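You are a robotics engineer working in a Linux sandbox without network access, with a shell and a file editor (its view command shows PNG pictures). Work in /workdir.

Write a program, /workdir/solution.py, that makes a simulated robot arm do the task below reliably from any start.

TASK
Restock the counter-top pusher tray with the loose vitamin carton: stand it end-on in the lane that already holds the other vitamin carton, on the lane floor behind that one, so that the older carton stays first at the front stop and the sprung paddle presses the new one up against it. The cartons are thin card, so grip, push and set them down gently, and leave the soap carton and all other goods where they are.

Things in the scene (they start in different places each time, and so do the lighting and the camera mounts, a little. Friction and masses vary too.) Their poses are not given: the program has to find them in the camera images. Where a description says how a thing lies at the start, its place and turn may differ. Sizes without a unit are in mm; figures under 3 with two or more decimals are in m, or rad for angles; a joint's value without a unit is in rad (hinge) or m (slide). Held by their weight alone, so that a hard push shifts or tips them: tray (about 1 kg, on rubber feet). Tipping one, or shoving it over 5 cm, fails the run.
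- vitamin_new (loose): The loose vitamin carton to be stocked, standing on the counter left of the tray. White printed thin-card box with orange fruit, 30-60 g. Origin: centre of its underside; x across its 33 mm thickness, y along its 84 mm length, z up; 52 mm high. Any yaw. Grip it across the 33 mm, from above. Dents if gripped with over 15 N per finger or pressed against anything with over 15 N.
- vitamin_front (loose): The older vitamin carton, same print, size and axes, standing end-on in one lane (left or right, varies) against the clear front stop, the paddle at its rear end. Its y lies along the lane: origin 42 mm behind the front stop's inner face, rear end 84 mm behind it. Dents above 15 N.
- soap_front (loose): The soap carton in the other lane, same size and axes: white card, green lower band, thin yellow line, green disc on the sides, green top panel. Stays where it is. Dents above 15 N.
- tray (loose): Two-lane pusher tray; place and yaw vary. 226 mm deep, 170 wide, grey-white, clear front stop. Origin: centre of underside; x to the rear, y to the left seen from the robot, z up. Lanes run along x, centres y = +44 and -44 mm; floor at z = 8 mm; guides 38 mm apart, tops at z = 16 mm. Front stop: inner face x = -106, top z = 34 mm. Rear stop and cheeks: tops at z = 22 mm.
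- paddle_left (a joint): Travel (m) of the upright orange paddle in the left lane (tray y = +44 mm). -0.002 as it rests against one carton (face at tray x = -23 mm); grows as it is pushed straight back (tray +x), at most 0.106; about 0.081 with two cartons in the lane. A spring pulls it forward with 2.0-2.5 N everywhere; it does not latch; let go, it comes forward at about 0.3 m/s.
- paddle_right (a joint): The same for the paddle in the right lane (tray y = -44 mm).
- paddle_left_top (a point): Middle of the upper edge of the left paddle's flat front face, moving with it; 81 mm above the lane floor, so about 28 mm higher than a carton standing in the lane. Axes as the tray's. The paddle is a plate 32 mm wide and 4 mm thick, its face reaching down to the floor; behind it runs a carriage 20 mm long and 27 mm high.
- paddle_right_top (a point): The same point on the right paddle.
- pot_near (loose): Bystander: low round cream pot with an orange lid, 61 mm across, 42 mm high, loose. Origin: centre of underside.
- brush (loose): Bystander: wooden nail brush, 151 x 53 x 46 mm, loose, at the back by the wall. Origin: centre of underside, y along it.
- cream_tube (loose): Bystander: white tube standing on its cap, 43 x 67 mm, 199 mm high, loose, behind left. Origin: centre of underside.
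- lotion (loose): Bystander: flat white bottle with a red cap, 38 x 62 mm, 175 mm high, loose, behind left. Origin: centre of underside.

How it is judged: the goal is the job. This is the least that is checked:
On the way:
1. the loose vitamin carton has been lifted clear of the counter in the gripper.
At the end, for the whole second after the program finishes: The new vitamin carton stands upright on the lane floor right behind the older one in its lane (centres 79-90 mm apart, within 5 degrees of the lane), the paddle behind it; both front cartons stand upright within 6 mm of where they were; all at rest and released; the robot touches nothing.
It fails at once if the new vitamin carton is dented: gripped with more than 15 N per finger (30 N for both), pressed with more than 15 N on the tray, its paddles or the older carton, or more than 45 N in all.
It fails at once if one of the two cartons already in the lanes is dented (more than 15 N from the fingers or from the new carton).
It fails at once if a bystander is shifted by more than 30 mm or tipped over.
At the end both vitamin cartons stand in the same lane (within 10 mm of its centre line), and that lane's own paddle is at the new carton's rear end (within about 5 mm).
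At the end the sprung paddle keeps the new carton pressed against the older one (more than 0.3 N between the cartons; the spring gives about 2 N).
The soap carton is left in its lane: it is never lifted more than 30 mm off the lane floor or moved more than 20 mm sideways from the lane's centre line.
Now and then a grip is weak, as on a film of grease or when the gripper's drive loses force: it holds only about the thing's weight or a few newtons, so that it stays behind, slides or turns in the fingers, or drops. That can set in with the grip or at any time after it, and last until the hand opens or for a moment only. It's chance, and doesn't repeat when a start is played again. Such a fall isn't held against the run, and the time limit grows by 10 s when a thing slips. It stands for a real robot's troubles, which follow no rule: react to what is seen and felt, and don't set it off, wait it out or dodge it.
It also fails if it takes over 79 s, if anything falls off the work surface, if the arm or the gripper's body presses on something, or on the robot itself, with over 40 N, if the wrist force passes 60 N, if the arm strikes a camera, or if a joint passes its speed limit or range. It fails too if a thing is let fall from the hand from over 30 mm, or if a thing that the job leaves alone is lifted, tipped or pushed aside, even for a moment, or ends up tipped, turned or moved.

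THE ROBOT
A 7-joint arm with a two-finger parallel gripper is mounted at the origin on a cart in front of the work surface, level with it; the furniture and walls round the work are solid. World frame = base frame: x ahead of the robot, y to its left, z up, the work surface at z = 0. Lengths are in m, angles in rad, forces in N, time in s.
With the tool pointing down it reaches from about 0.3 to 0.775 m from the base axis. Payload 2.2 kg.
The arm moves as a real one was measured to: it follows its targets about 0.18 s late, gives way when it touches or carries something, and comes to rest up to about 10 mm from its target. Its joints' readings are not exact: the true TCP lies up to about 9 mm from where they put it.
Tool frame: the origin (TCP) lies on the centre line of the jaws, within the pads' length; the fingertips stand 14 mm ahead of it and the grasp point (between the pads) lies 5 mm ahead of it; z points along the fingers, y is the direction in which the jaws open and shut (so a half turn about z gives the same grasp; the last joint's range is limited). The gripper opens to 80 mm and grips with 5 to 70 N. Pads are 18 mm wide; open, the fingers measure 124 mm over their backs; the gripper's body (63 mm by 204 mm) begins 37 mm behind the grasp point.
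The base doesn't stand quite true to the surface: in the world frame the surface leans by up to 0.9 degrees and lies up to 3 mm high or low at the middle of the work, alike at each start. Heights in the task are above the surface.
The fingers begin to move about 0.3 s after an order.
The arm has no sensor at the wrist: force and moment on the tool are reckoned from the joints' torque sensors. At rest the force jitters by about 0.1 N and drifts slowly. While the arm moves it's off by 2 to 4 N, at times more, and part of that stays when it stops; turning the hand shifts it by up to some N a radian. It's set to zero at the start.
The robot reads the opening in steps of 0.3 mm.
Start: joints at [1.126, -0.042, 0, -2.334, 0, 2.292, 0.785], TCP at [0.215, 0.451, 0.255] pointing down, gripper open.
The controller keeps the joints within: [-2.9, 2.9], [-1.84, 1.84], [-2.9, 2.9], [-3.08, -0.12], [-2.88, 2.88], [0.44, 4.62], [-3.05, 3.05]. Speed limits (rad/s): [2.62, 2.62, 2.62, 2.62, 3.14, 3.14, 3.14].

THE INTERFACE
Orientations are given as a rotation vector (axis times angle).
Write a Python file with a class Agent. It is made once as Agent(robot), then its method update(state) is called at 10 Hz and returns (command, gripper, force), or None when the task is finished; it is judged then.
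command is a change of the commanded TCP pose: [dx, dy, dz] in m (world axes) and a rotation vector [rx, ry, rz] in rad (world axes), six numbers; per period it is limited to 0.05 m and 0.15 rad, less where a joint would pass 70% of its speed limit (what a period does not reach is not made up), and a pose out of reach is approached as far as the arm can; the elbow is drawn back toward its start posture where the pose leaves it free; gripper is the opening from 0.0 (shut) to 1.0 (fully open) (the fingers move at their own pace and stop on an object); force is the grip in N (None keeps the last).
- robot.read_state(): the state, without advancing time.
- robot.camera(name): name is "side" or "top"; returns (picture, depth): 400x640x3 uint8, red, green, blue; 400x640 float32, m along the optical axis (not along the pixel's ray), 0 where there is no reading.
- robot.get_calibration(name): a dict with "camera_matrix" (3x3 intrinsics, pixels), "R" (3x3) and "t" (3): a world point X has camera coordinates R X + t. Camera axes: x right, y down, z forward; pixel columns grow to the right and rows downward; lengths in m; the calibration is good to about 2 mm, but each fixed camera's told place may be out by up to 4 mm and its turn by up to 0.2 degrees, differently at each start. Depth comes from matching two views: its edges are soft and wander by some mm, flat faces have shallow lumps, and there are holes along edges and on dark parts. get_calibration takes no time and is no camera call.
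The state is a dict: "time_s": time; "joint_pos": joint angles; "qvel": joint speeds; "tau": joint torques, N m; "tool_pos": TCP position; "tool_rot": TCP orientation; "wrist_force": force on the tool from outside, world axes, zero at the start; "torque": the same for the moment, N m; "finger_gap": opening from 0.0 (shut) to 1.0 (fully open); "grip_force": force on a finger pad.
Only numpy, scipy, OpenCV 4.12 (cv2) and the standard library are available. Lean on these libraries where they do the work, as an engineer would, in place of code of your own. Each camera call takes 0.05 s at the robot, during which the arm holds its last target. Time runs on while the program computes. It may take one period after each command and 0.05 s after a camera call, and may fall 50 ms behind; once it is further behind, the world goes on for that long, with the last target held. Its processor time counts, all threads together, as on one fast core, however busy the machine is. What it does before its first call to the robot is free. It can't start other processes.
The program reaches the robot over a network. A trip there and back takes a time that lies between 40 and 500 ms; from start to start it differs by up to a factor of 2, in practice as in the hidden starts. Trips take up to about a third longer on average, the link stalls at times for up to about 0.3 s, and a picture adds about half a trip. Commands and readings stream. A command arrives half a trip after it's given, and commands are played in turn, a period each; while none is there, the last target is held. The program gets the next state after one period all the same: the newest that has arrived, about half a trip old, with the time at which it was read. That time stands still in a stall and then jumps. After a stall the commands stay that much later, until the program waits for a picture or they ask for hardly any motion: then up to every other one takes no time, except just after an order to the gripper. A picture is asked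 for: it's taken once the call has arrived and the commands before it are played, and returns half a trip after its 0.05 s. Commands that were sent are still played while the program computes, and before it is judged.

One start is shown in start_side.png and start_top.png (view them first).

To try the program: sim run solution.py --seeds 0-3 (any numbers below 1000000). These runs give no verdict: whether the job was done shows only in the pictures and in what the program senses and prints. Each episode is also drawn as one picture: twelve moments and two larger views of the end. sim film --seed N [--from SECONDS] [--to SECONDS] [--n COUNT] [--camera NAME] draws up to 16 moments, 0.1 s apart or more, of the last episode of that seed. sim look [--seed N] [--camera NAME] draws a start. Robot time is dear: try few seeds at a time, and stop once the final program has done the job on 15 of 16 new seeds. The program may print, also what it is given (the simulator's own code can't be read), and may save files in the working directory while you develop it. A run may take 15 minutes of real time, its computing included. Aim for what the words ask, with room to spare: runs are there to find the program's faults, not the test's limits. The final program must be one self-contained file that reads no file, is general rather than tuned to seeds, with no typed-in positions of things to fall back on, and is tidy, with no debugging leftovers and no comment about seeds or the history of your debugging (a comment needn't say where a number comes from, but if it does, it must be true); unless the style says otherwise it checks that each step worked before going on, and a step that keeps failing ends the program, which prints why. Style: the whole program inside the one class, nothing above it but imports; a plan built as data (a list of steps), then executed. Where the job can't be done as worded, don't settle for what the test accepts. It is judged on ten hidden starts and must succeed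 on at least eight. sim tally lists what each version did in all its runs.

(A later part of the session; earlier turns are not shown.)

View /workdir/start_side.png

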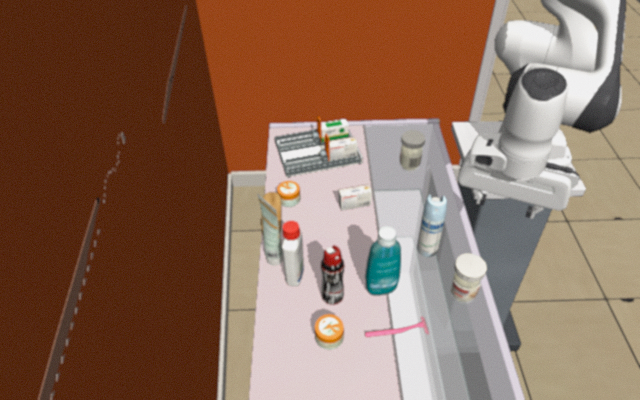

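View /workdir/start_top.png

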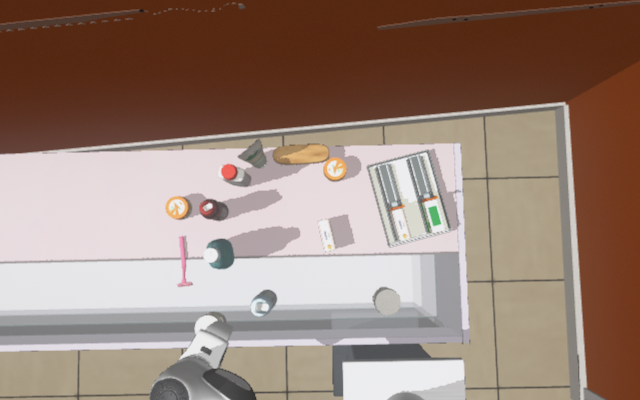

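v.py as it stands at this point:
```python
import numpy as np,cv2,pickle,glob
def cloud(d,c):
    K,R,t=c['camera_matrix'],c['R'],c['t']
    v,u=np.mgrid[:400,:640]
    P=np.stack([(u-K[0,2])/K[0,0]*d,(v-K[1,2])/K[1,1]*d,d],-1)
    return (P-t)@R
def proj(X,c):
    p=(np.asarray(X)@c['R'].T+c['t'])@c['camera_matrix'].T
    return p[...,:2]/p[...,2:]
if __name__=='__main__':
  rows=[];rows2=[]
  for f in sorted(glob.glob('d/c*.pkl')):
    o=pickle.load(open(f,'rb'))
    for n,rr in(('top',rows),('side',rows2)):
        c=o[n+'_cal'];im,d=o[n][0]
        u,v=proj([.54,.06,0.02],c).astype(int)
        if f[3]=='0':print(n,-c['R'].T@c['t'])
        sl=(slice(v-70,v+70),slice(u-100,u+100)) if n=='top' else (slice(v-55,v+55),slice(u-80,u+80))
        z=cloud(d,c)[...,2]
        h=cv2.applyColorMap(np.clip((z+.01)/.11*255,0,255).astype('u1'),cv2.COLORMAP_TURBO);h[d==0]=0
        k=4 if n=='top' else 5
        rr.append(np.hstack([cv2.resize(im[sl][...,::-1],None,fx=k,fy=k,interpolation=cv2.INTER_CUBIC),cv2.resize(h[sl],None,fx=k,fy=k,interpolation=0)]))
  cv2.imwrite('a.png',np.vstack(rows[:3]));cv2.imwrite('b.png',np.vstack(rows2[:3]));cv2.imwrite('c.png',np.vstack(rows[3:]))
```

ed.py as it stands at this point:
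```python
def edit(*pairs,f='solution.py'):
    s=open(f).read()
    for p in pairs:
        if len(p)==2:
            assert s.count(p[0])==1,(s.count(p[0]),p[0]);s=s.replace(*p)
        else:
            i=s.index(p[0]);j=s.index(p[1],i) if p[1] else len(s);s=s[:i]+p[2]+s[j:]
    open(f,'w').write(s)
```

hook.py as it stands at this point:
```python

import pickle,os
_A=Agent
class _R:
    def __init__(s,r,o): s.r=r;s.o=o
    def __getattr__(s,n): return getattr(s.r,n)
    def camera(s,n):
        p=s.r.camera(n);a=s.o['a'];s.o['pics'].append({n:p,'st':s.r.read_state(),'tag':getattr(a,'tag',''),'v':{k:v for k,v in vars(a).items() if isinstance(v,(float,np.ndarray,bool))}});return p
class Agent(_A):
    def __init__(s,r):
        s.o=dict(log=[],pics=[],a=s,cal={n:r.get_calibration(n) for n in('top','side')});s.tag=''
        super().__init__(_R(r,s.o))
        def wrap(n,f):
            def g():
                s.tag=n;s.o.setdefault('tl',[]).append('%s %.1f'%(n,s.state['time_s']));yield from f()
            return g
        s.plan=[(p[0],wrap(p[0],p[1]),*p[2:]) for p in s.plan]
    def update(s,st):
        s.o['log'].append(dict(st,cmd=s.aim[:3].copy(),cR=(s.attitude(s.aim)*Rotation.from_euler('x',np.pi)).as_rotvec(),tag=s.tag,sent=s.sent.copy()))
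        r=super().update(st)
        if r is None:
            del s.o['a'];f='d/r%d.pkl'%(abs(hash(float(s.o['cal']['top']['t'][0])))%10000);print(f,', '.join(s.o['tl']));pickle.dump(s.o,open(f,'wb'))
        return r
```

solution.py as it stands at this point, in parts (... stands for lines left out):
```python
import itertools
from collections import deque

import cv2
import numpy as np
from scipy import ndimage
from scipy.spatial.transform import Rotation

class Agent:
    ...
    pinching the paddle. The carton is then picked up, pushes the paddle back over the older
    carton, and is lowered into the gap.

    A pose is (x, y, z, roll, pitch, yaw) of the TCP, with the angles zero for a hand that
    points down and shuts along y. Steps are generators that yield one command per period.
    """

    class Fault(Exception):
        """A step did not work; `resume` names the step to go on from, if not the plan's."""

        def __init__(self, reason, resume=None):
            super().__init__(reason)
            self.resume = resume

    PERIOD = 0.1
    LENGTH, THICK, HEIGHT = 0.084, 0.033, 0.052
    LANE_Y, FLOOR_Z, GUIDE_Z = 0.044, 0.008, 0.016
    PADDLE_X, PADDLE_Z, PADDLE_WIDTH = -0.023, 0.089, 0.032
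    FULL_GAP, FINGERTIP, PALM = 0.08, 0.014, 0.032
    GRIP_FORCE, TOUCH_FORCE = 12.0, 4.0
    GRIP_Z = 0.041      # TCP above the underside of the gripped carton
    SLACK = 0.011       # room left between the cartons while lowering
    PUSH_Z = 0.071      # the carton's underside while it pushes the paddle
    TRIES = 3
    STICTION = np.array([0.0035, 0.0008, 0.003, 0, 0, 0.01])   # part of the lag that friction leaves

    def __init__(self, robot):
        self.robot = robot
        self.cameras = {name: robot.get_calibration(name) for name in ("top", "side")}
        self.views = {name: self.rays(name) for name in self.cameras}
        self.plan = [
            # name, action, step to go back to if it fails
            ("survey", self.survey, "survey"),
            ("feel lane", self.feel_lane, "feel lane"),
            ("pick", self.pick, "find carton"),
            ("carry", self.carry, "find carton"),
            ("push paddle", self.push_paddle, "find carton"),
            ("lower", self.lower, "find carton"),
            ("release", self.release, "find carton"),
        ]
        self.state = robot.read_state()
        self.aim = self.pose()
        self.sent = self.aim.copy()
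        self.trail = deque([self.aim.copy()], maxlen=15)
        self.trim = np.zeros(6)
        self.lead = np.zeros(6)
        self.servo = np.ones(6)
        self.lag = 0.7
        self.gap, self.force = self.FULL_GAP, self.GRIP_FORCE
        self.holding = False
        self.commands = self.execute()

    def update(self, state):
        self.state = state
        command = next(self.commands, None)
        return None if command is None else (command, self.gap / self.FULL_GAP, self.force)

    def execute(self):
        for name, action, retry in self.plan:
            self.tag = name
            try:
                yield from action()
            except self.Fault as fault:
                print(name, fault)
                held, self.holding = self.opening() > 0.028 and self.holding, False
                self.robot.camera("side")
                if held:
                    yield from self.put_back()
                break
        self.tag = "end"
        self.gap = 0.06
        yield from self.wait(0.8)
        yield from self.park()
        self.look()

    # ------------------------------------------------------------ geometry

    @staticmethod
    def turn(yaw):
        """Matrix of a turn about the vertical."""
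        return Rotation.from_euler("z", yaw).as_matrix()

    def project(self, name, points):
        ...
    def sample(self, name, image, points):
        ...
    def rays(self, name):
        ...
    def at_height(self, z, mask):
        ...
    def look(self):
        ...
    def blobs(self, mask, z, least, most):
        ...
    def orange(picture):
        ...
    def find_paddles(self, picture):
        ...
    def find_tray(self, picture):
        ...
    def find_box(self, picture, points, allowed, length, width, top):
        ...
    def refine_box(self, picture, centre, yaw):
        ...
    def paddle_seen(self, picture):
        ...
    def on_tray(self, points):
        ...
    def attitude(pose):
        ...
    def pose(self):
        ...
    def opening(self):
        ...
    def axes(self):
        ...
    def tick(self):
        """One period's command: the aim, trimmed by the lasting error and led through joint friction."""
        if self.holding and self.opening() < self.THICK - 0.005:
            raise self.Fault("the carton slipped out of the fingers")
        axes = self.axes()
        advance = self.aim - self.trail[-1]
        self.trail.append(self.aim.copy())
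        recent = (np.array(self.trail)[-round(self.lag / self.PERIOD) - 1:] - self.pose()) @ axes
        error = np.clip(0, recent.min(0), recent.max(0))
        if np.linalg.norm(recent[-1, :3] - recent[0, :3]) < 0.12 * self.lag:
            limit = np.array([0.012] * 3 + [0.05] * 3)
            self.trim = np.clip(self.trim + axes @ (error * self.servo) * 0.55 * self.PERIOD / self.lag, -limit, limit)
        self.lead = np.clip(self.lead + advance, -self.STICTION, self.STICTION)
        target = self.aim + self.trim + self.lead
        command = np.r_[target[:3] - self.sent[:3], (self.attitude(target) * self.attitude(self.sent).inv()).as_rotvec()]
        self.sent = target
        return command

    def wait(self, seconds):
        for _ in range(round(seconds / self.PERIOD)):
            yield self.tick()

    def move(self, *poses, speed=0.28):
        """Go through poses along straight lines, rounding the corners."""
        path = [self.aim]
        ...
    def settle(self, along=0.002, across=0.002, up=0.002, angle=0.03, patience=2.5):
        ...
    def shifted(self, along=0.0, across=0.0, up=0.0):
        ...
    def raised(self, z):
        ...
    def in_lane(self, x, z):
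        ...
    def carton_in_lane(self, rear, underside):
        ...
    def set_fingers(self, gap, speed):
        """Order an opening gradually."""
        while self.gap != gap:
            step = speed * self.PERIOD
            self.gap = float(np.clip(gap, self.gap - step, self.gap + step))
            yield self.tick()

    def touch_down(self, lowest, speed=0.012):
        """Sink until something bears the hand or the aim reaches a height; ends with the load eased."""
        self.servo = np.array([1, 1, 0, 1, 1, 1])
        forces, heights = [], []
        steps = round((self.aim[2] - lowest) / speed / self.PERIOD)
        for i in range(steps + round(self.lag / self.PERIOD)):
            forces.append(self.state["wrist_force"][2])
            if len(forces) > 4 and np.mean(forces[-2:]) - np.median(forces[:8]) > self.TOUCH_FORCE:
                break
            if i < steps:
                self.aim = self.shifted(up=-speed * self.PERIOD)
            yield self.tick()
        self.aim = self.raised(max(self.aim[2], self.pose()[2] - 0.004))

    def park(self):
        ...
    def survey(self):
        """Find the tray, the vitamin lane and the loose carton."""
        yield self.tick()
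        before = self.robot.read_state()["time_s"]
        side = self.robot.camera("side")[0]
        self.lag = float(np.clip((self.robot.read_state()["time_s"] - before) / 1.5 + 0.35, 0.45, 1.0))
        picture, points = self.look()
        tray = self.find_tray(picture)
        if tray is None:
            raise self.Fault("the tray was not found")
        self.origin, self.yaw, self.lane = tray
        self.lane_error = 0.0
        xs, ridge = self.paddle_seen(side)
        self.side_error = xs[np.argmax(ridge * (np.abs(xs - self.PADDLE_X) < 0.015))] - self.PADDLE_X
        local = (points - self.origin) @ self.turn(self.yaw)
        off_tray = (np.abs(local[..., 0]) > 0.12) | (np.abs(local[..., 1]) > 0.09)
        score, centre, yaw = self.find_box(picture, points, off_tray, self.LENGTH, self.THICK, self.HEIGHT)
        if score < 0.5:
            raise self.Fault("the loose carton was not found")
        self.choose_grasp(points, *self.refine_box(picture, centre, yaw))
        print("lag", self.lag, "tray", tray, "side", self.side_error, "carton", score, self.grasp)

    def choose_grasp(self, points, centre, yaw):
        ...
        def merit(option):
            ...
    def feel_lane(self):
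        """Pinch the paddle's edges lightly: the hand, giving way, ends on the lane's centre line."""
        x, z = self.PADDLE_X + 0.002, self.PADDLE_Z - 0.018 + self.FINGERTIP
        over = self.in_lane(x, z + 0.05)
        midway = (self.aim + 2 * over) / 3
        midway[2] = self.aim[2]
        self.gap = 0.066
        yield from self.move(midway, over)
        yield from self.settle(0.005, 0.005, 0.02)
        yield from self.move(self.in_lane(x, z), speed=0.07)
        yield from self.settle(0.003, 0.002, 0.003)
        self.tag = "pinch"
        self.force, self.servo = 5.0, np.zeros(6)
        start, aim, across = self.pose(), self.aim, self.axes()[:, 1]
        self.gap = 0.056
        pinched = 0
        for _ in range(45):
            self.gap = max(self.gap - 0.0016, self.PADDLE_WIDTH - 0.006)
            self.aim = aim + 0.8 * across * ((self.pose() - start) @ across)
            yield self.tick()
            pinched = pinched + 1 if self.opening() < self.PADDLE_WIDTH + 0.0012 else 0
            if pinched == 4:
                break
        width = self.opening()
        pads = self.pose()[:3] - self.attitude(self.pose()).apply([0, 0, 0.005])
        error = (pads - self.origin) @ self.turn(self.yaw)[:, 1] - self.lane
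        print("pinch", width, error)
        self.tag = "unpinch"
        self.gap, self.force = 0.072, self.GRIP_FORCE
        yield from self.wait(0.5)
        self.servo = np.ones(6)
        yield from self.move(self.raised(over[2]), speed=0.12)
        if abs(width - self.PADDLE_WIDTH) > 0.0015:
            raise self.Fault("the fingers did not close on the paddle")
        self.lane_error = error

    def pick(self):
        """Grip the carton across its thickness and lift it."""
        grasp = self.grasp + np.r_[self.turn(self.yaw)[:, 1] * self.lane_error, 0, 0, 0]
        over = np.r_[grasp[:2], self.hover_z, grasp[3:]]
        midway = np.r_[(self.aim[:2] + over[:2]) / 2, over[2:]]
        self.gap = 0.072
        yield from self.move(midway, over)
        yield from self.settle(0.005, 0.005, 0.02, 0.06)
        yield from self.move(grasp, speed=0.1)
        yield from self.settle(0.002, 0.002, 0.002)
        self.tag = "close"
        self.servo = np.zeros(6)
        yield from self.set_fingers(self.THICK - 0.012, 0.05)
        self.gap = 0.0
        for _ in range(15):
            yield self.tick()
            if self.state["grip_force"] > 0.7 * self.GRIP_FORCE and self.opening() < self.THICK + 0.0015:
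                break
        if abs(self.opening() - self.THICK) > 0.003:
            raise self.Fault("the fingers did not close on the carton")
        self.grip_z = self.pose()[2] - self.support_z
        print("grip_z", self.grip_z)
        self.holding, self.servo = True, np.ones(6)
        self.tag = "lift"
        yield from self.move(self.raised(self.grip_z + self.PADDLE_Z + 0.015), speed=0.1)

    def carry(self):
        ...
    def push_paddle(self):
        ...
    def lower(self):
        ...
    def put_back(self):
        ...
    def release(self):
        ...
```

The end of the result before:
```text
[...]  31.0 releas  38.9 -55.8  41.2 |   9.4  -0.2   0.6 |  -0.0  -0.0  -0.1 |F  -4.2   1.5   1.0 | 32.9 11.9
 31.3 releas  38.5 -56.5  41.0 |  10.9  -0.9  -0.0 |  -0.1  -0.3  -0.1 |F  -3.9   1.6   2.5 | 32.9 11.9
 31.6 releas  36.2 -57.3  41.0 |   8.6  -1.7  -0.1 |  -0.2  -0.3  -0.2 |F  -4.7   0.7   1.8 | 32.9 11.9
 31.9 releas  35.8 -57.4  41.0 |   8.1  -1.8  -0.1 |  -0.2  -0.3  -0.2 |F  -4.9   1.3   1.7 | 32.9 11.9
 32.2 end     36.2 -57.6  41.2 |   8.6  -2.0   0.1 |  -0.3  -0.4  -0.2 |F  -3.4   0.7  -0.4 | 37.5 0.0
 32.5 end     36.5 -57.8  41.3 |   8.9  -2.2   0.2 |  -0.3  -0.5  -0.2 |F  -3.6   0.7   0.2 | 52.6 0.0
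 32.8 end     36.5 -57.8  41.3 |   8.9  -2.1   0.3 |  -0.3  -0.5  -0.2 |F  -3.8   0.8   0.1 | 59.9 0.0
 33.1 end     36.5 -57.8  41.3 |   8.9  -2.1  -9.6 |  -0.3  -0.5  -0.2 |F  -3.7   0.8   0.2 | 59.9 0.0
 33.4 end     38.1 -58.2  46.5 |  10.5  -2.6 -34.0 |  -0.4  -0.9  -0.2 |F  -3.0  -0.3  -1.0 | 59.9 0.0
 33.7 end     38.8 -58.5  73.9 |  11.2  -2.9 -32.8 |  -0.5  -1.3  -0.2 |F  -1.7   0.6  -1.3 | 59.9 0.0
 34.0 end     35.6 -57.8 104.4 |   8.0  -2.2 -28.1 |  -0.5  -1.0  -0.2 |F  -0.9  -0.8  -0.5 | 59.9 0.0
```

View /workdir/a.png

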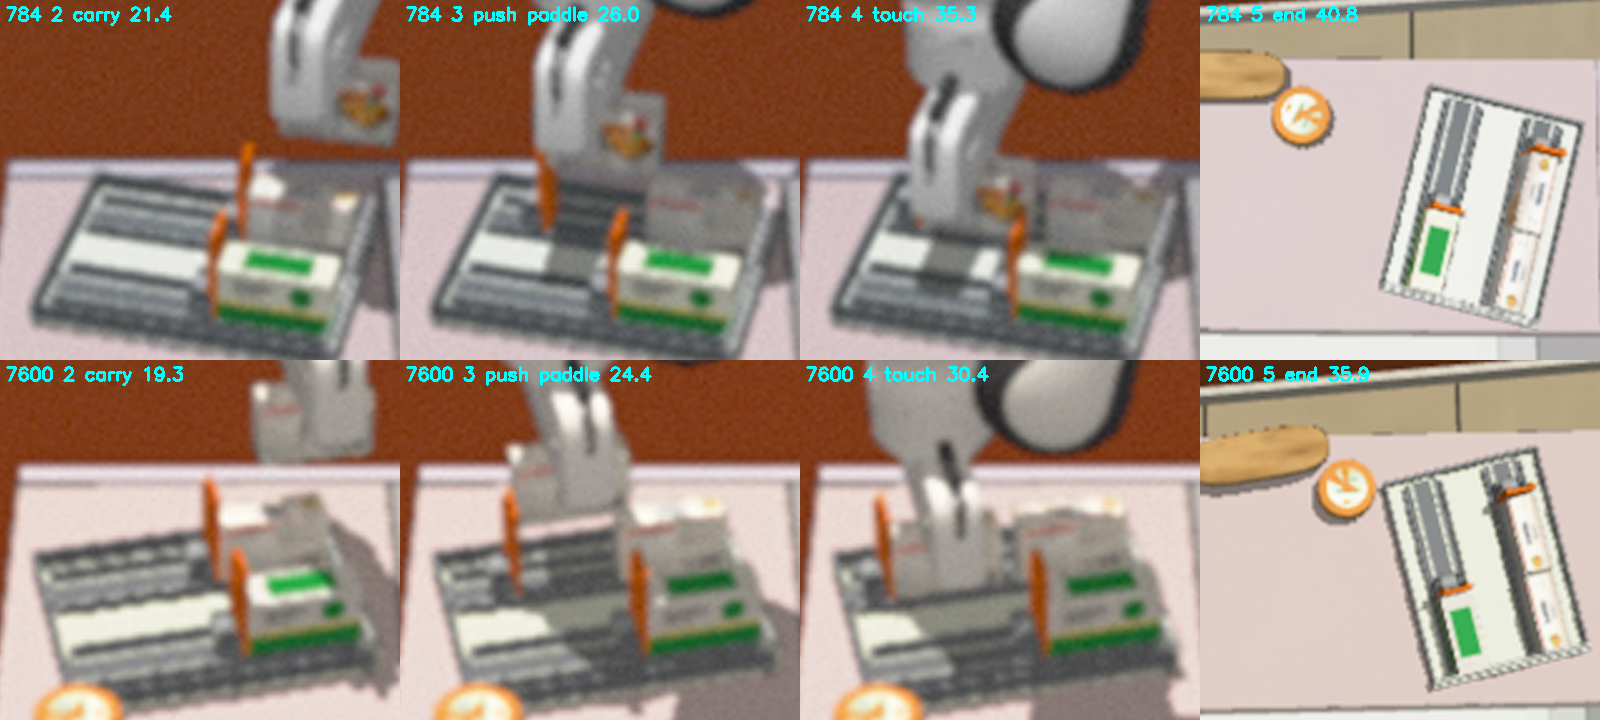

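```bash
cd /workdir; cat > ih.py <<'E'
from v import *
import sys
from scipy.spatial.transform import Rotation as Rot
T=[]
for f in sys.argv[1:]:
  o=pickle.load(open('d/r%s.pkl'%f,'rb'));c=o['cal']['side']
  for p in o['pics'][2:]:
    if 'side' not in p or p['tag'] not in('carry','push paddle'):continue
    v=p['v'];R=Rot.from_euler('z',v['yaw']).as_matrix();h=(p['st']['tool_pos']-v['origin'])@R
    Z,X=np.meshgrid(np.arange(.05,-.1,-.0006),np.arange(.07,-.07,-.0006),indexing='ij')
    W=v['origin']+np.dstack([X+h[0],X*0+v['lane']+.0165,Z+h[2]])@R.T;uv=proj(W,c).astype('f4');zc=(W@c['R'].T+c['t'])[...,2]
    im=cv2.remap(p['side'][0],uv[...,0],uv[...,1],2)[...,::-1].copy();d=cv2.remap(p['side'][1],uv[...,0],uv[...,1],0)
    g=cv2.applyColorMap(np.clip((d-zc+.06)/.16*255,0,255).astype('u1'),cv2.COLORMAP_TURBO);g[d==0]=0
    for w in(im,g):cv2.rectangle(w,(int((.07-v['overhang'])/.0006),int((.05+v['grip_z']-.052)/.0006)),(int((.07+.084-v['overhang'])/.0006),int((.05+v['grip_z'])/.0006)),(255,0,255))
    cv2.putText(im,f,(5,20),0,.6,(255,255,0),2);T.append(np.hstack([im,g]))
T+=[T[0]*0]*(-len(T)%4)
cv2.imwrite('a.png',np.vstack([np.hstack(T[i:i+4]) for i in range(0,len(T),4)]))
E
python3 ih.py 784 7600
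```

View /workdir/a.png

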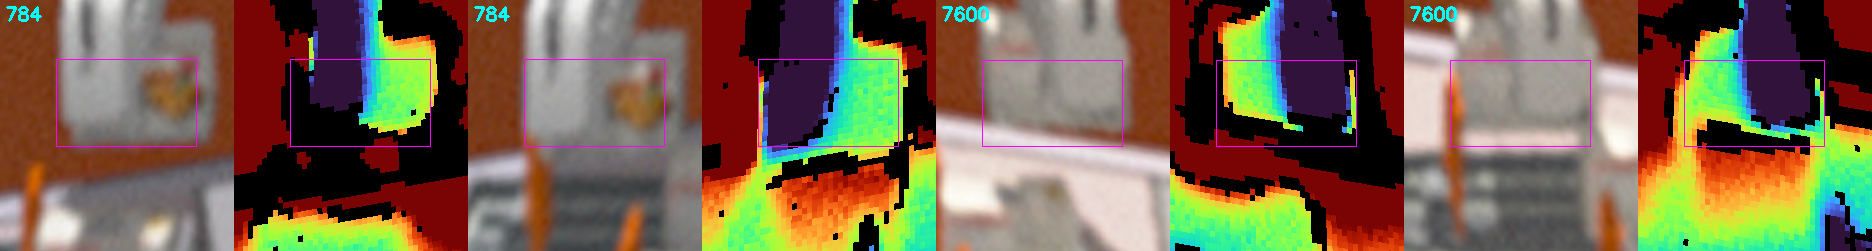

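```bash
cd /workdir; python3 - <<'E'
from ed import edit
edit(
("    class Fault(Exception):","    PERIOD = 0.1",'''    class Fault(Exception):
        """A step did not work; `plan` names the plan to go on with."""

        def __init__(self, reason, plan="recover"):
            super().__init__(reason)
            self.plan = plan

'''),
("    STICTION =","\n    def __init__(self, robot)","    STICTION = np.array([0.004, 0.0008, 0.003, 0, 0, 0.01])   # lead that overcomes most joint friction\n"),
("        self.plan = [","        self.state = robot.read",'''        stock = [self.grip, self.carry, self.push_paddle, self.lower, self.release, self.check]
        self.plans = {
            "start": [self.survey, self.feel_lane, *stock],
            "feel": [self.feel_lane, *stock],
            "stock": stock,
            "reseat": [self.grip, self.ease_back, self.lower, self.release, self.check],
            "recover": [self.let_go, self.check],
            "stop": [],
        }
'''),
("    def execute(self):","    # ------------------------------------------------------------ geometry",'''    def execute(self):
        """Run the plan; a fault switches to the plan it names, until a step has failed too often."""
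        steps, failures = deque(self.plans["start"]), Counter()
        while steps:
            step = steps.popleft()
            try:
                yield from step()
            except self.Fault as fault:
                print(f"{self.state['time_s']:.1f} s, {step.__name__}: {fault}")
                failures[step] += 1
                if fault.plan == "stop" or failures[step] >= self.TRIES:
                    print(f"Giving up: {fault}")
                    return
                steps = deque(self.plans[fault.plan])
        print("The carton is stocked.")

'''),
('            "stop": [],\n',''),
("import deque","import Counter, deque"),
("        advance = self.aim - self.trail[-1]","        command = np.r_[",'''        advance = self.aim - self.trail[-1]
        self.trail.append(self.aim.copy())

        # Only along axes whose aim has stood still for the lag does the error mean anything.
        recent = np.array(self.trail)[-round(self.lag / self.PERIOD) - 1:] @ axes
        swing = np.ptp(recent, axis=0)
        steady = (swing < [0.001] * 3 + [0.005] * 3) & (swing[:3].max() < 0.13 * self.lag)
        error = (self.aim - self.pose()) @ axes
        error -= np.clip(error, -self.CLOSE_ENOUGH, self.CLOSE_ENOUGH)
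        limit = np.array([0.012] * 3 + [0.05] * 3)
        self.trim = np.clip(self.trim + axes @ (error * steady * self.servo) * 0.6 * self.PERIOD / self.lag, -limit, limit)

        # Friction acts outward, sideways and up from the base; rising also swings the hand outward.
        polar = np.eye(6)
        polar[:3, :3] = self.turn(np.arctan2(self.aim[1], self.aim[0]))
        advance = advance @ polar
        advance[0] -= 0.5 * advance[2]
        self.lead = np.clip(self.lead + advance, -self.STICTION, self.STICTION)
        target = self.aim + self.trim + polar @ self.lead
'''),
("    TRIES = 3\n","    TRIES = 4\n    CLOSE_ENOUGH = np.array([0.001, 0, 0.001, 0, 0, 0])\n"),
("    def touch_down","    def park",'''    def touch_down(self, lowest):
        """Sink slowly until something bears the hand, and ease off; False if it got to a height unborne."""
        self.servo = np.array([1, 1, 0, 1, 1, 1])
        forces, heights = [], []
        while self.pose()[2] > lowest and self.aim[2] > self.pose()[2] - 0.022:
            forces.append(self.state["wrist_force"][2])
            heights.append(self.pose()[2])
            rise = np.mean(forces[-2:]) - np.median(forces)
            halted = len(heights) > 5 and heights[0] - 0.002 > heights[-1] > heights[-4] - 0.0006
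            if rise > self.TOUCH_FORCE or (halted and rise > self.TOUCH_FORCE / 3):
                break
            self.aim = self.shifted(up=-0.011 * self.PERIOD)
            yield self.tick()
        self.aim = self.raised(max(self.aim[2], self.pose()[2] - 0.002))
        return self.pose()[2] > lowest

'''),
("        self.choose_grasp(points, *self.refine_box(picture, centre, yaw))\n","        self.choose_grasp(points, *self.refine_box(picture, centre, yaw))\n        self.free_spot = self.grasp\n"),
('raise self.Fault("the tray was not found")','raise self.Fault("the tray was not found", "start")'),
('raise self.Fault("the loose carton was not found")','raise self.Fault("the loose carton was not found", "start")'),
('did not close on the paddle")','did not close on the paddle", "feel")'),
("    def pick(self):",None,'''    def close_fingers(self):
        """Shut the fingers gently and wait for the grip to build."""
        yield from self.set_fingers(self.THICK - 0.012, 0.05)
        self.gap = 0.0
        for _ in range(12):
            yield self.tick()
            if self.state["grip_force"] > 0.7 * self.GRIP_FORCE and self.opening() < self.THICK + 0.0015:
                break
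        yield self.tick()

    def grip(self):
        """Grip the carton squarely across its thickness."""
        grasp = self.grasp + np.r_[self.turn(self.yaw)[:, 1] * self.lane_error, 0, 0, 0]
        over = np.r_[grasp[:2], self.hover_z, grasp[3:]]
        midway = np.r_[(self.aim[:2] + over[:2]) / 2, max(self.aim[2], over[2]), over[3:]]
        self.gap = 0.072
        yield from self.move(midway, over)
        yield from self.settle(0.008, 0.006, 0.02, 0.06)
        yield from self.move(grasp, speed=0.1)
        yield from self.settle(0.003, 0.003, 0.003, patience=1.8)
        self.tag = "close"
        self.servo = np.zeros(6)
        yield from self.close_fingers()
        if self.opening() > self.THICK + 0.0002:
            print("regrip", self.opening())
            self.gap = self.THICK + 0.005
            yield from self.wait(0.6)
            yield from self.close_fingers()
        if abs(self.opening() - self.THICK) > 0.002:
            raise self.Fault("the fingers did not close on the carton")
        self.grip_z = self.pose()[2] - self.support_z
        print("grip_z", self.grip_z, self.opening(), self.state["grip_force"])
        self.holding, self.servo = True, np.ones(6)

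    def carry(self):
        """Bring the carton over the older one, its rear end ahead of the paddle and below its top."""
        over = self.carton_in_lane(self.PADDLE_X - self.RUN_UP, self.PADDLE_Z + 0.015)
        yield from self.move(self.raised(over[2]), speed=0.1)
        clear = np.r_[(2 * self.aim[:3] + over[:3]) / 3, self.aim[3:]]
        yield from self.move(clear, over, speed=0.22)
        yield from self.settle(0.007, 0.006, 0.01, 0.05)
        self.robot.camera("side")
        yield from self.move(self.carton_in_lane(self.PADDLE_X - self.RUN_UP, self.PUSH_Z), speed=0.05)
        yield from self.settle(0.01, 0.004, 0.004)

    def push_paddle(self):
        """Push the paddle back with the carton until there is room behind the older one."""
        yield from self.move(self.carton_in_lane(self.PADDLE_X + self.LENGTH - 0.003, self.PUSH_Z), speed=0.05)
        yield from self.settle(0.005, 0.003, 0.004)
        xs, ridge = self.paddle_seen(self.robot.camera("side")[0])
        ridge = ridge * (xs > 0.02)
        hand = (self.robot.read_state()["tool_pos"] - self.origin) @ self.turn(self.yaw)[:, 0]
        overhang = xs[ridge.argmax()] - self.side_error - hand
        print("overhang", overhang, self.overhang, ridge.max())
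        if ridge.max() < 0.03 or abs(overhang - self.overhang) > 0.02:
            raise self.Fault("the paddle did not go back with the carton")
        self.overhang = overhang
        yield from self.move(self.carton_in_lane(self.OPEN_X, self.PUSH_Z), speed=0.04)
        yield from self.settle(0.004, 0.002, 0.004)

    def ease_back(self):
        """Draw a badly seated carton off the older one and above the guides."""
        yield from self.move(self.shifted(along=self.SLACK), speed=0.03)
        yield from self.move(self.carton_in_lane(self.OPEN_X, self.GUIDE_Z + 0.015), speed=0.03)

    def lower(self):
        """Lower the carton between the guides onto the lane floor."""
        yield from self.move(self.carton_in_lane(self.OPEN_X, self.GUIDE_Z + 0.007), speed=0.03)
        yield from self.settle(0.004, 0.0008, 0.008, 0.012, patience=3)
        self.tag = "touch"
        borne = yield from self.touch_down(self.grip_z + self.FLOOR_Z - 0.011)
        print("landed", borne, self.pose()[2] - self.grip_z, ((self.pose() - self.aim) @ self.axes()).round(4))
        if not borne:
            raise self.Fault("the carton did not meet the lane floor")

    def release(self):
        """Slide the carton up to the older one and let go."""
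        self.servo = np.array([0, 1, 0, 1, 1, 1])
        start = self.pose()
        self.aim = self.raised(start[2] + 0.001)
        for _ in range(9):
            self.aim = self.shifted(along=-0.0015)
            yield self.tick()
            if (start - self.pose()) @ self.axes()[:, 0] > self.SLACK - 0.015 * self.lag:
                break
        yield from self.wait(0.3)
        yield from self.open_fingers()

    def open_fingers(self):
        self.holding, self.servo = False, np.zeros(6)
        self.gap = max(self.gap, self.opening())
        yield from self.set_fingers(max(self.gap, 0.056), 0.05)
        for _ in range(10):
            if self.opening() > 0.042:
                break
            yield self.tick()

    def let_go(self):
        """Free the hand after a fault: a carton still held above the tray goes back on the counter."""
        held, self.holding = self.holding and self.opening() > self.THICK - 0.005, False
        if held and self.pose()[2] - self.grip_z > self.HEIGHT:
            self.holding, self.servo = True, np.ones(6)
            ahead = self.carton_in_lane(self.PADDLE_X - self.RUN_UP, max(self.aim[2] - self.grip_z, self.PUSH_Z + 0.006))
            yield from self.move(self.raised(ahead[2]), ahead, speed=0.07)
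            over = np.r_[self.free_spot[:2], self.grip_z + 0.125, self.free_spot[3:]]
            midway = np.r_[(self.aim[:2] + over[:2]) / 2, over[2:]]
            yield from self.move(self.raised(over[2]), midway, over, speed=0.22)
            yield from self.move(self.raised(self.grip_z + 0.028), speed=0.1)
            yield from self.settle(0.006, 0.006, 0.005)
            yield from self.touch_down(self.grip_z - 0.004)
        if self.opening() > self.THICK - 0.005:
            yield from self.open_fingers()

    def check(self):
        """Look at the result; unless the carton is stocked, find it and plan the next try."""
        yield from self.park()
        picture, points = self.look()
        paddles = [(paddle - self.origin) @ self.turn(self.yaw) for paddle in self.find_paddles(picture)]
        face = next((x - 0.002 for x, y, _ in paddles if abs(y - self.lane) < 0.015 and abs(x) < 0.1), self.PADDLE_X)
        local = (points - self.origin) @ self.turn(self.yaw)

        def top(x):
            patch = (np.abs(local[..., 0] - x) < 0.018) & (np.abs(local[..., 1] - self.lane) < 0.01)
            return np.percentile(local[patch, 2], 60) if patch.any() else 0.0

        older, front, rear = top(self.PADDLE_X - 0.03), top(self.PADDLE_X + 0.025), top(self.PADDLE_X + 0.055)
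        print("check", face, older, front, rear, np.round(paddles, 4))
        if face > self.PADDLE_X + self.LENGTH - 0.012:
            height = (front + rear) / 2
            if abs(face - self.PADDLE_X - self.LENGTH) < 0.005 and abs(height - older) < 0.007:
                return
            self.choose_grasp(points[:0, 0], self.on_tray([face - self.LENGTH / 2, self.lane, height]), self.yaw)
            raise self.Fault("the carton is not down in the lane", "reseat")

        stock = (np.abs(local[..., 0] + 0.06) < 0.052) & (np.abs(np.abs(local[..., 1]) - self.LANE_Y) < 0.025)
        options = [self.find_box(picture, points, allowed, self.LENGTH, self.THICK, support + self.HEIGHT)
                   for allowed, support in ((~stock, 0.0), (stock, self.FLOOR_Z + self.HEIGHT))]
        score, centre, yaw = max(options, key=lambda option: option[0])
        print("found", options)
        if score < 0.5:
            raise self.Fault("the carton is nowhere standing upright", "stop")
        self.choose_grasp(points, *self.refine_box(picture, centre, yaw))
        raise self.Fault("the carton is not in the lane", "stock")
'''),
("    PUSH_Z =","    OPEN_X = PADDLE_X + LENGTH + SLACK\n    RUN_UP = 0.02       # between carton and paddle before the push\n    PUSH_Z ="),
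)
edit(("        s.plan=[","    def update","        W={}\n        def w(f):\n            if f.__name__ not in W: W[f.__name__]=wrap(f.__name__,f);W[f.__name__].__name__=f.__name__\n            return W[f.__name__]\n        s.plans={k:[w(f) for f in v] for k,v in s.plans.items()}\n"),f='hook.py')
E
sed -i 's/"push paddle"/"push_paddle"/; s/push paddle/push_paddle/' ih.py; sh go 2-9
```

```text
seed 2: ran (33.72 s, 0.28 s of it while the program computed)
  peaks (forces smoothed over 0.04 s; joint_speed as a share of its limit): {'wrist_N': 5.88, 'joint_speed': 0.33}
  printed:
    grasp option 0 0 0 0.13
    lag 0.5333333333333333 tray (array([ 0.56840408, -0.04200953,  0.        ]), np.float64(0.16786561845356834), np.float64(0.044)) side 0.006000000000000019 carton 0.78460187 [0.478      0.249      0.041      0.         0.         1.41371669]
    pinch 0.03157863354037267 -0.005569479749134527
    grip_z 0.04152014050045879 0.03256546583850932 11.961234658956528
    overhang 0.04502976788620614 0.042 0.20623852
    landed True 0.004727585805380345 [-0.0006 -0.0001  0.002  -0.0007 -0.0005 -0.0003]
    check 0.059314359369399404 0.0556661074246501 0.06172277770943818 0.06149600445766498 [[ 0.1981  0.253   0.08  ]
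     [ 0.0613  0.046   0.08  ]
     [ 0.083   0.5394  0.08  ]
     [-0.0214 -0.0392  0.08  ]]
    The carton is stocked.
    d/r9120.pkl survey 0.0, feel_lane 0.0, grip 8.4, carry 13.4, push_paddle 18.4, lower 23.2, release 27.5, check 29.4
seed 3: ran (33.72 s, 0.47 s of it while the program computed)
  peaks (forces smoothed over 0.04 s; joint_speed as a share of its limit): {'wrist_N': 4.95, 'joint_speed': 0.34}
  printed:
    grasp option 0 0 0 0.14623289756947402
    lag 0.5277999999999999 tray (array([ 0.56362742, -0.04394734,  0.        ]), np.float64(0.05034393129344839), np.float64(-0.044)) side 1.3877787807814457e-17 carton 0.73189205 [ 0.6045      0.2425      0.041       0.          0.         -0.07853982]
    pinch 0.03157863354037267 -0.001043149810591032
    grip_z 0.03986498957700927 0.03256546583850932 11.963115781545639
    overhang 0.04209198991252054 0.042 0.19860676
    landed True 0.006779962387163566 [ 0.0001  0.0003  0.002  -0.0036 -0.0023  0.0014]
    check 0.058478255373305484 0.05944975807824778 0.05997555831609146 0.0630025084934816 [[ 0.5979  1.0671  0.08  ]
     [ 0.5941  1.0434  0.08  ]
     [ 0.1406  0.2488  0.08  ]
     [ 0.0605 -0.0379  0.08  ]
     [-0.0205  0.0487  0.08  ]]
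    The carton is stocked.
    d/r736.pkl survey 0.0, feel_lane 0.0, grip 8.9, carry 13.8, push_paddle 18.7, lower 23.5, release 27.7, check 29.6
seed 4: ran (28.97 s, 0.34 s of it while the program computed)
  peaks (forces smoothed over 0.04 s; joint_speed as a share of its limit): {'wrist_N': 1.63, 'joint_speed': 0.22}
  printed:
    grasp option 0 0 0 0.14151615483812105
    lag 0.5833333333333333 tray (array([ 0.5812669, -0.0419213,  0.       ]), np.float64(-0.15874807365301502), np.float64(0.044)) side 0.009000000000000022 carton 0.777521 [0.511      0.294      0.041      0.         0.         0.49741884]
    pinch 0.027960248447204968 -0.0038798312033245103
    9.3 s, feel_lane: the fingers did not close on the paddle
    pinch 0.027960248447204968 -0.00019361776835490063
    15.4 s, feel_lane: the fingers did not close on the paddle
    pinch 0.027960248447204968 0.0004508238875308018
    21.5 s, feel_lane: the fingers did not close on the paddle
    pinch 0.027960248447204968 0.0016274708953172706
    27.3 s, feel_lane: the fingers did not close on the paddle
    Giving up: the fingers did not close on the paddle
    d/r4624.pkl survey 0.0, feel_lane 0.0, feel_lane 9.3, feel_lane 15.4, feel_lane 21.5
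seed 5: ran (39.36 s, 0.33 s of it while the program computed)
  peaks (forces smoothed over 0.04 s; joint_speed as a share of its limit): {'wrist_N': 5.58, 'joint_speed': 0.4}
  printed:
    grasp option 0 0 -0.08 0.16728236934848079
    lag 0.5944666666666667 tray (array([0.58555806, 0.03059001, 0.        ]), np.float64(-0.1052520190317683), np.float64(0.044)) side 0.004000000000000017 carton 0.6844425 [ 0.6015     0.319      0.041      0.         0.        -1.7031562]
    pinch 0.03157863354037267 -0.003029022067397337
    regrip 0.035197018633540376
    grip_z 0.03949607511649546 0.032894409937888204 11.922683715820312
    overhang 0.033031056916791646 0.042 0.18919617
    landed True 0.0034660909330134354 [ 0.      0.      0.002   0.001  -0.0019 -0.0001]
    check 0.059623944093500206 0.05983758545855579 0.05990367656225294 0.058854484344890885 [[ 0.4806 -0.1726  0.08  ]
     [ 0.1094  0.2118  0.08  ]
     [ 0.0879  0.194   0.08  ]
     [ 0.0616  0.0445  0.08  ]
     [ 0.0322  0.1585  0.08  ]
     [-0.0841  0.5167  0.08  ]
     [-0.0211 -0.043   0.08  ]]
    The carton is stocked.
    d/r4464.pkl survey 0.0, feel_lane 0.0, grip 8.9, carry 17.1, push_paddle 22.6, lower 28.0, release 32.6, check 34.7
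seed 6: ran (36.58 s, 0.34 s of it while the program computed)
  peaks (forces smoothed over 0.04 s; joint_speed as a share of its limit): {'wrist_N': 5.6, 'joint_speed': 0.38}
  printed:
    grasp option 0 0 0 0.14098966466465432
    lag 0.5277999999999999 tray (array([0.59522955, 0.07848769, 0.        ]), np.float64(-0.06476879755002224), np.float64(0.044)) side 0.0010000000000000148 carton 0.78410476 [ 0.4815     0.293      0.041      0.         0.        -1.6231562]
    pinch 0.03157863354037267 -0.001964477152179095
    grip_z 0.04163038766317955 0.032894409937888204 11.842626929283142
    overhang 0.03249634644375533 0.042 0.2118827
    landed True 0.005721699644687786 [ 0.      0.0005  0.002  -0.0003 -0.0019  0.0027]
    check 0.060153776396704384 0.06080689208712067 0.05889654147567658 0.06027367694574827 [[ 0.4464  0.7214  0.08  ]
     [ 0.5145 -0.5798  0.08  ]
     [ 0.5069 -0.5185  0.08  ]
     [ 0.4686 -0.214   0.08  ]
     [ 0.4766 -0.2821  0.08  ]
     [ 0.0622  0.0421  0.08  ]
     [-0.0753  0.4957  0.08  ]
     [-0.0468  0.4722  0.08  ]
     [-0.0664  0.42    0.08  ]
     [-0.0209 -0.045   0.08  ]]
    The carton is stocked.
    d/r2880.pkl survey 0.0, feel_lane 0.0, grip 8.4, carry 14.2, push_paddle 19.3, lower 24.4, release 30.0, check 32.0
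seed 7: ran (33.96 s, 0.28 s of it while the program computed)
  peaks (forces smoothed over 0.04 s; joint_speed as a share of its limit): {'wrist_N': 5.98, 'joint_speed': 0.48}
  printed:
    grasp option 0 0 0 0.1300890789420522
    lag 0.5388666666666666 tray (array([0.58848819, 0.01310075, 0.        ]), np.float64(-0.1390899055505871), np.float64(-0.044)) side 0.0010000000000000148 carton 0.801755 [ 0.5415      0.294       0.041       0.          0.         -0.75921822]
    pinch 0.03157863354037267 -0.005599704087654575
    grip_z 0.04212000231508023 0.032894409937888204 11.858349591493607
    overhang 0.04063405183280618 0.042 0.14180422
    landed True 0.0032963737611972077 [-0.0006  0.0001  0.002   0.0013 -0.0003 -0.0007]
    check 0.059256106818018114 0.05999444488680389 0.05880596289949118 0.06157304833660828 [[ 0.1007  0.235   0.08  ]
     [ 0.0613 -0.0413  0.08  ]
     [-0.021   0.0434  0.08  ]]
    The carton is stocked.
    d/r6224.pkl survey 0.0, feel_lane 0.0, grip 8.7, carry 13.4, push_paddle 18.4, lower 23.3, release 27.8, check 29.7
seed 8: ran (38.07 s, 0.42 s of it while the program computed)
  peaks (forces smoothed over 0.04 s; joint_speed as a share of its limit): {'wrist_N': 6.41, 'joint_speed': 0.41}
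  printed:
    grasp option 0 0 0 0.13
    lag 0.6055333333333333 tray (array([ 0.59172648, -0.00712026,  0.        ]), np.float64(0.14626950890593107), np.float64(0.044)) side 0.0020000000000000157 carton 0.6876445 [ 0.5465      0.19        0.041       0.          0.         -0.78539816]
    pinch 0.03157863354037267 -0.0041409792571010795
    grip_z 0.04047794411365128 0.032894409937888204 11.859307587146759
    overhang 0.03259782581611785 0.042 0.1558837
    landed True 0.006009359296758575 [-0.0001 -0.0002  0.002   0.0005 -0.0004 -0.002 ]
    check 0.05913169516501964 0.06092331053135067 0.05835869572695469 0.058968425984065286 [[ 0.5897  0.5752  0.08  ]
     [ 0.426  -0.2321  0.08  ]
     [ 0.16    0.223   0.08  ]
     [ 0.0611  0.0458  0.08  ]
     [ 0.0583  0.1411  0.08  ]
     [-0.021  -0.0408  0.08  ]
     [ 0.0463  0.5596  0.08  ]]
    The carton is stocked.
    d/r2112.pkl survey 0.0, feel_lane 0.0, grip 9.4, carry 14.8, push_paddle 19.9, lower 25.2, release 31.5, check 33.5
seed 9: ran (35.96 s, 0.34 s of it while the program computed)
  peaks (forces smoothed over 0.04 s; joint_speed as a share of its limit): {'wrist_N': 6.37, 'joint_speed': 0.44}
  printed:
    grasp option 0 0 0 0.13
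    lag 0.5888666666666666 tray (array([ 0.59053866, -0.03054706,  0.        ]), np.float64(0.14284608125255177), np.float64(0.044)) side 0.0010000000000000148 carton 0.71663916 [ 0.515       0.284       0.041       0.          0.         -1.25663706]
    pinch 0.03157863354037267 -0.005602362385276061
    grip_z 0.04138811934794048 0.032894409937888204 11.881177872419357
    overhang 0.04058704448497328 0.042 0.1729129
    landed True 0.004300157177239042 [-0.0001 -0.0003  0.002  -0.0007 -0.0013 -0.0005]
    check 0.05924932947815179 0.05897928241792792 0.056722893079375544 0.05653544378523803 [[ 0.6134  0.6674  0.08  ]
     [ 0.4077 -0.5512  0.08  ]
     [ 0.4033 -0.6018  0.08  ]
     [ 0.4159 -0.4571  0.08  ]
     [ 0.4119 -0.5041  0.08  ]
     [ 0.4244 -0.3603  0.08  ]
     [ 0.4203 -0.4075  0.08  ]
     [ 0.4325 -0.2658  0.08  ]
     [ 0.4284 -0.3131  0.08  ]
     [ 0.4425 -0.158   0.08  ]
     [ 0.4375 -0.212   0.08  ]
     [ 0.1625  0.2481  0.08  ]
     [ 0.1347  0.2297  0.08  ]
     [ 0.0776  0.1895  0.08  ]
     [ 0.0612  0.0474  0.08  ]
     [-0.0213 -0.0369  0.08  ]]
    The carton is stocked.
    d/r7232.pkl survey 0.0, feel_lane 0.0, grip 8.9, carry 14.3, push_paddle 19.7, lower 24.8, release 29.5, check 31.5
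seed 2 drawn, picture: /workdir/pics/film_39_2.png
seed 3 drawn, picture: /workdir/pics/film_39_3.png
seed 4 drawn, picture: /workdir/pics/film_39_4.png
seed 5 drawn, picture: /workdir/pics/film_39_5.png
seed 6 drawn, picture: /workdir/pics/film_39_6.png
seed 7 drawn, picture: /workdir/pics/film_39_7.png
seed 8 drawn, picture: /workdir/pics/film_39_8.png
seed 9 drawn, picture: /workdir/pics/film_39_9.png
8 run
```

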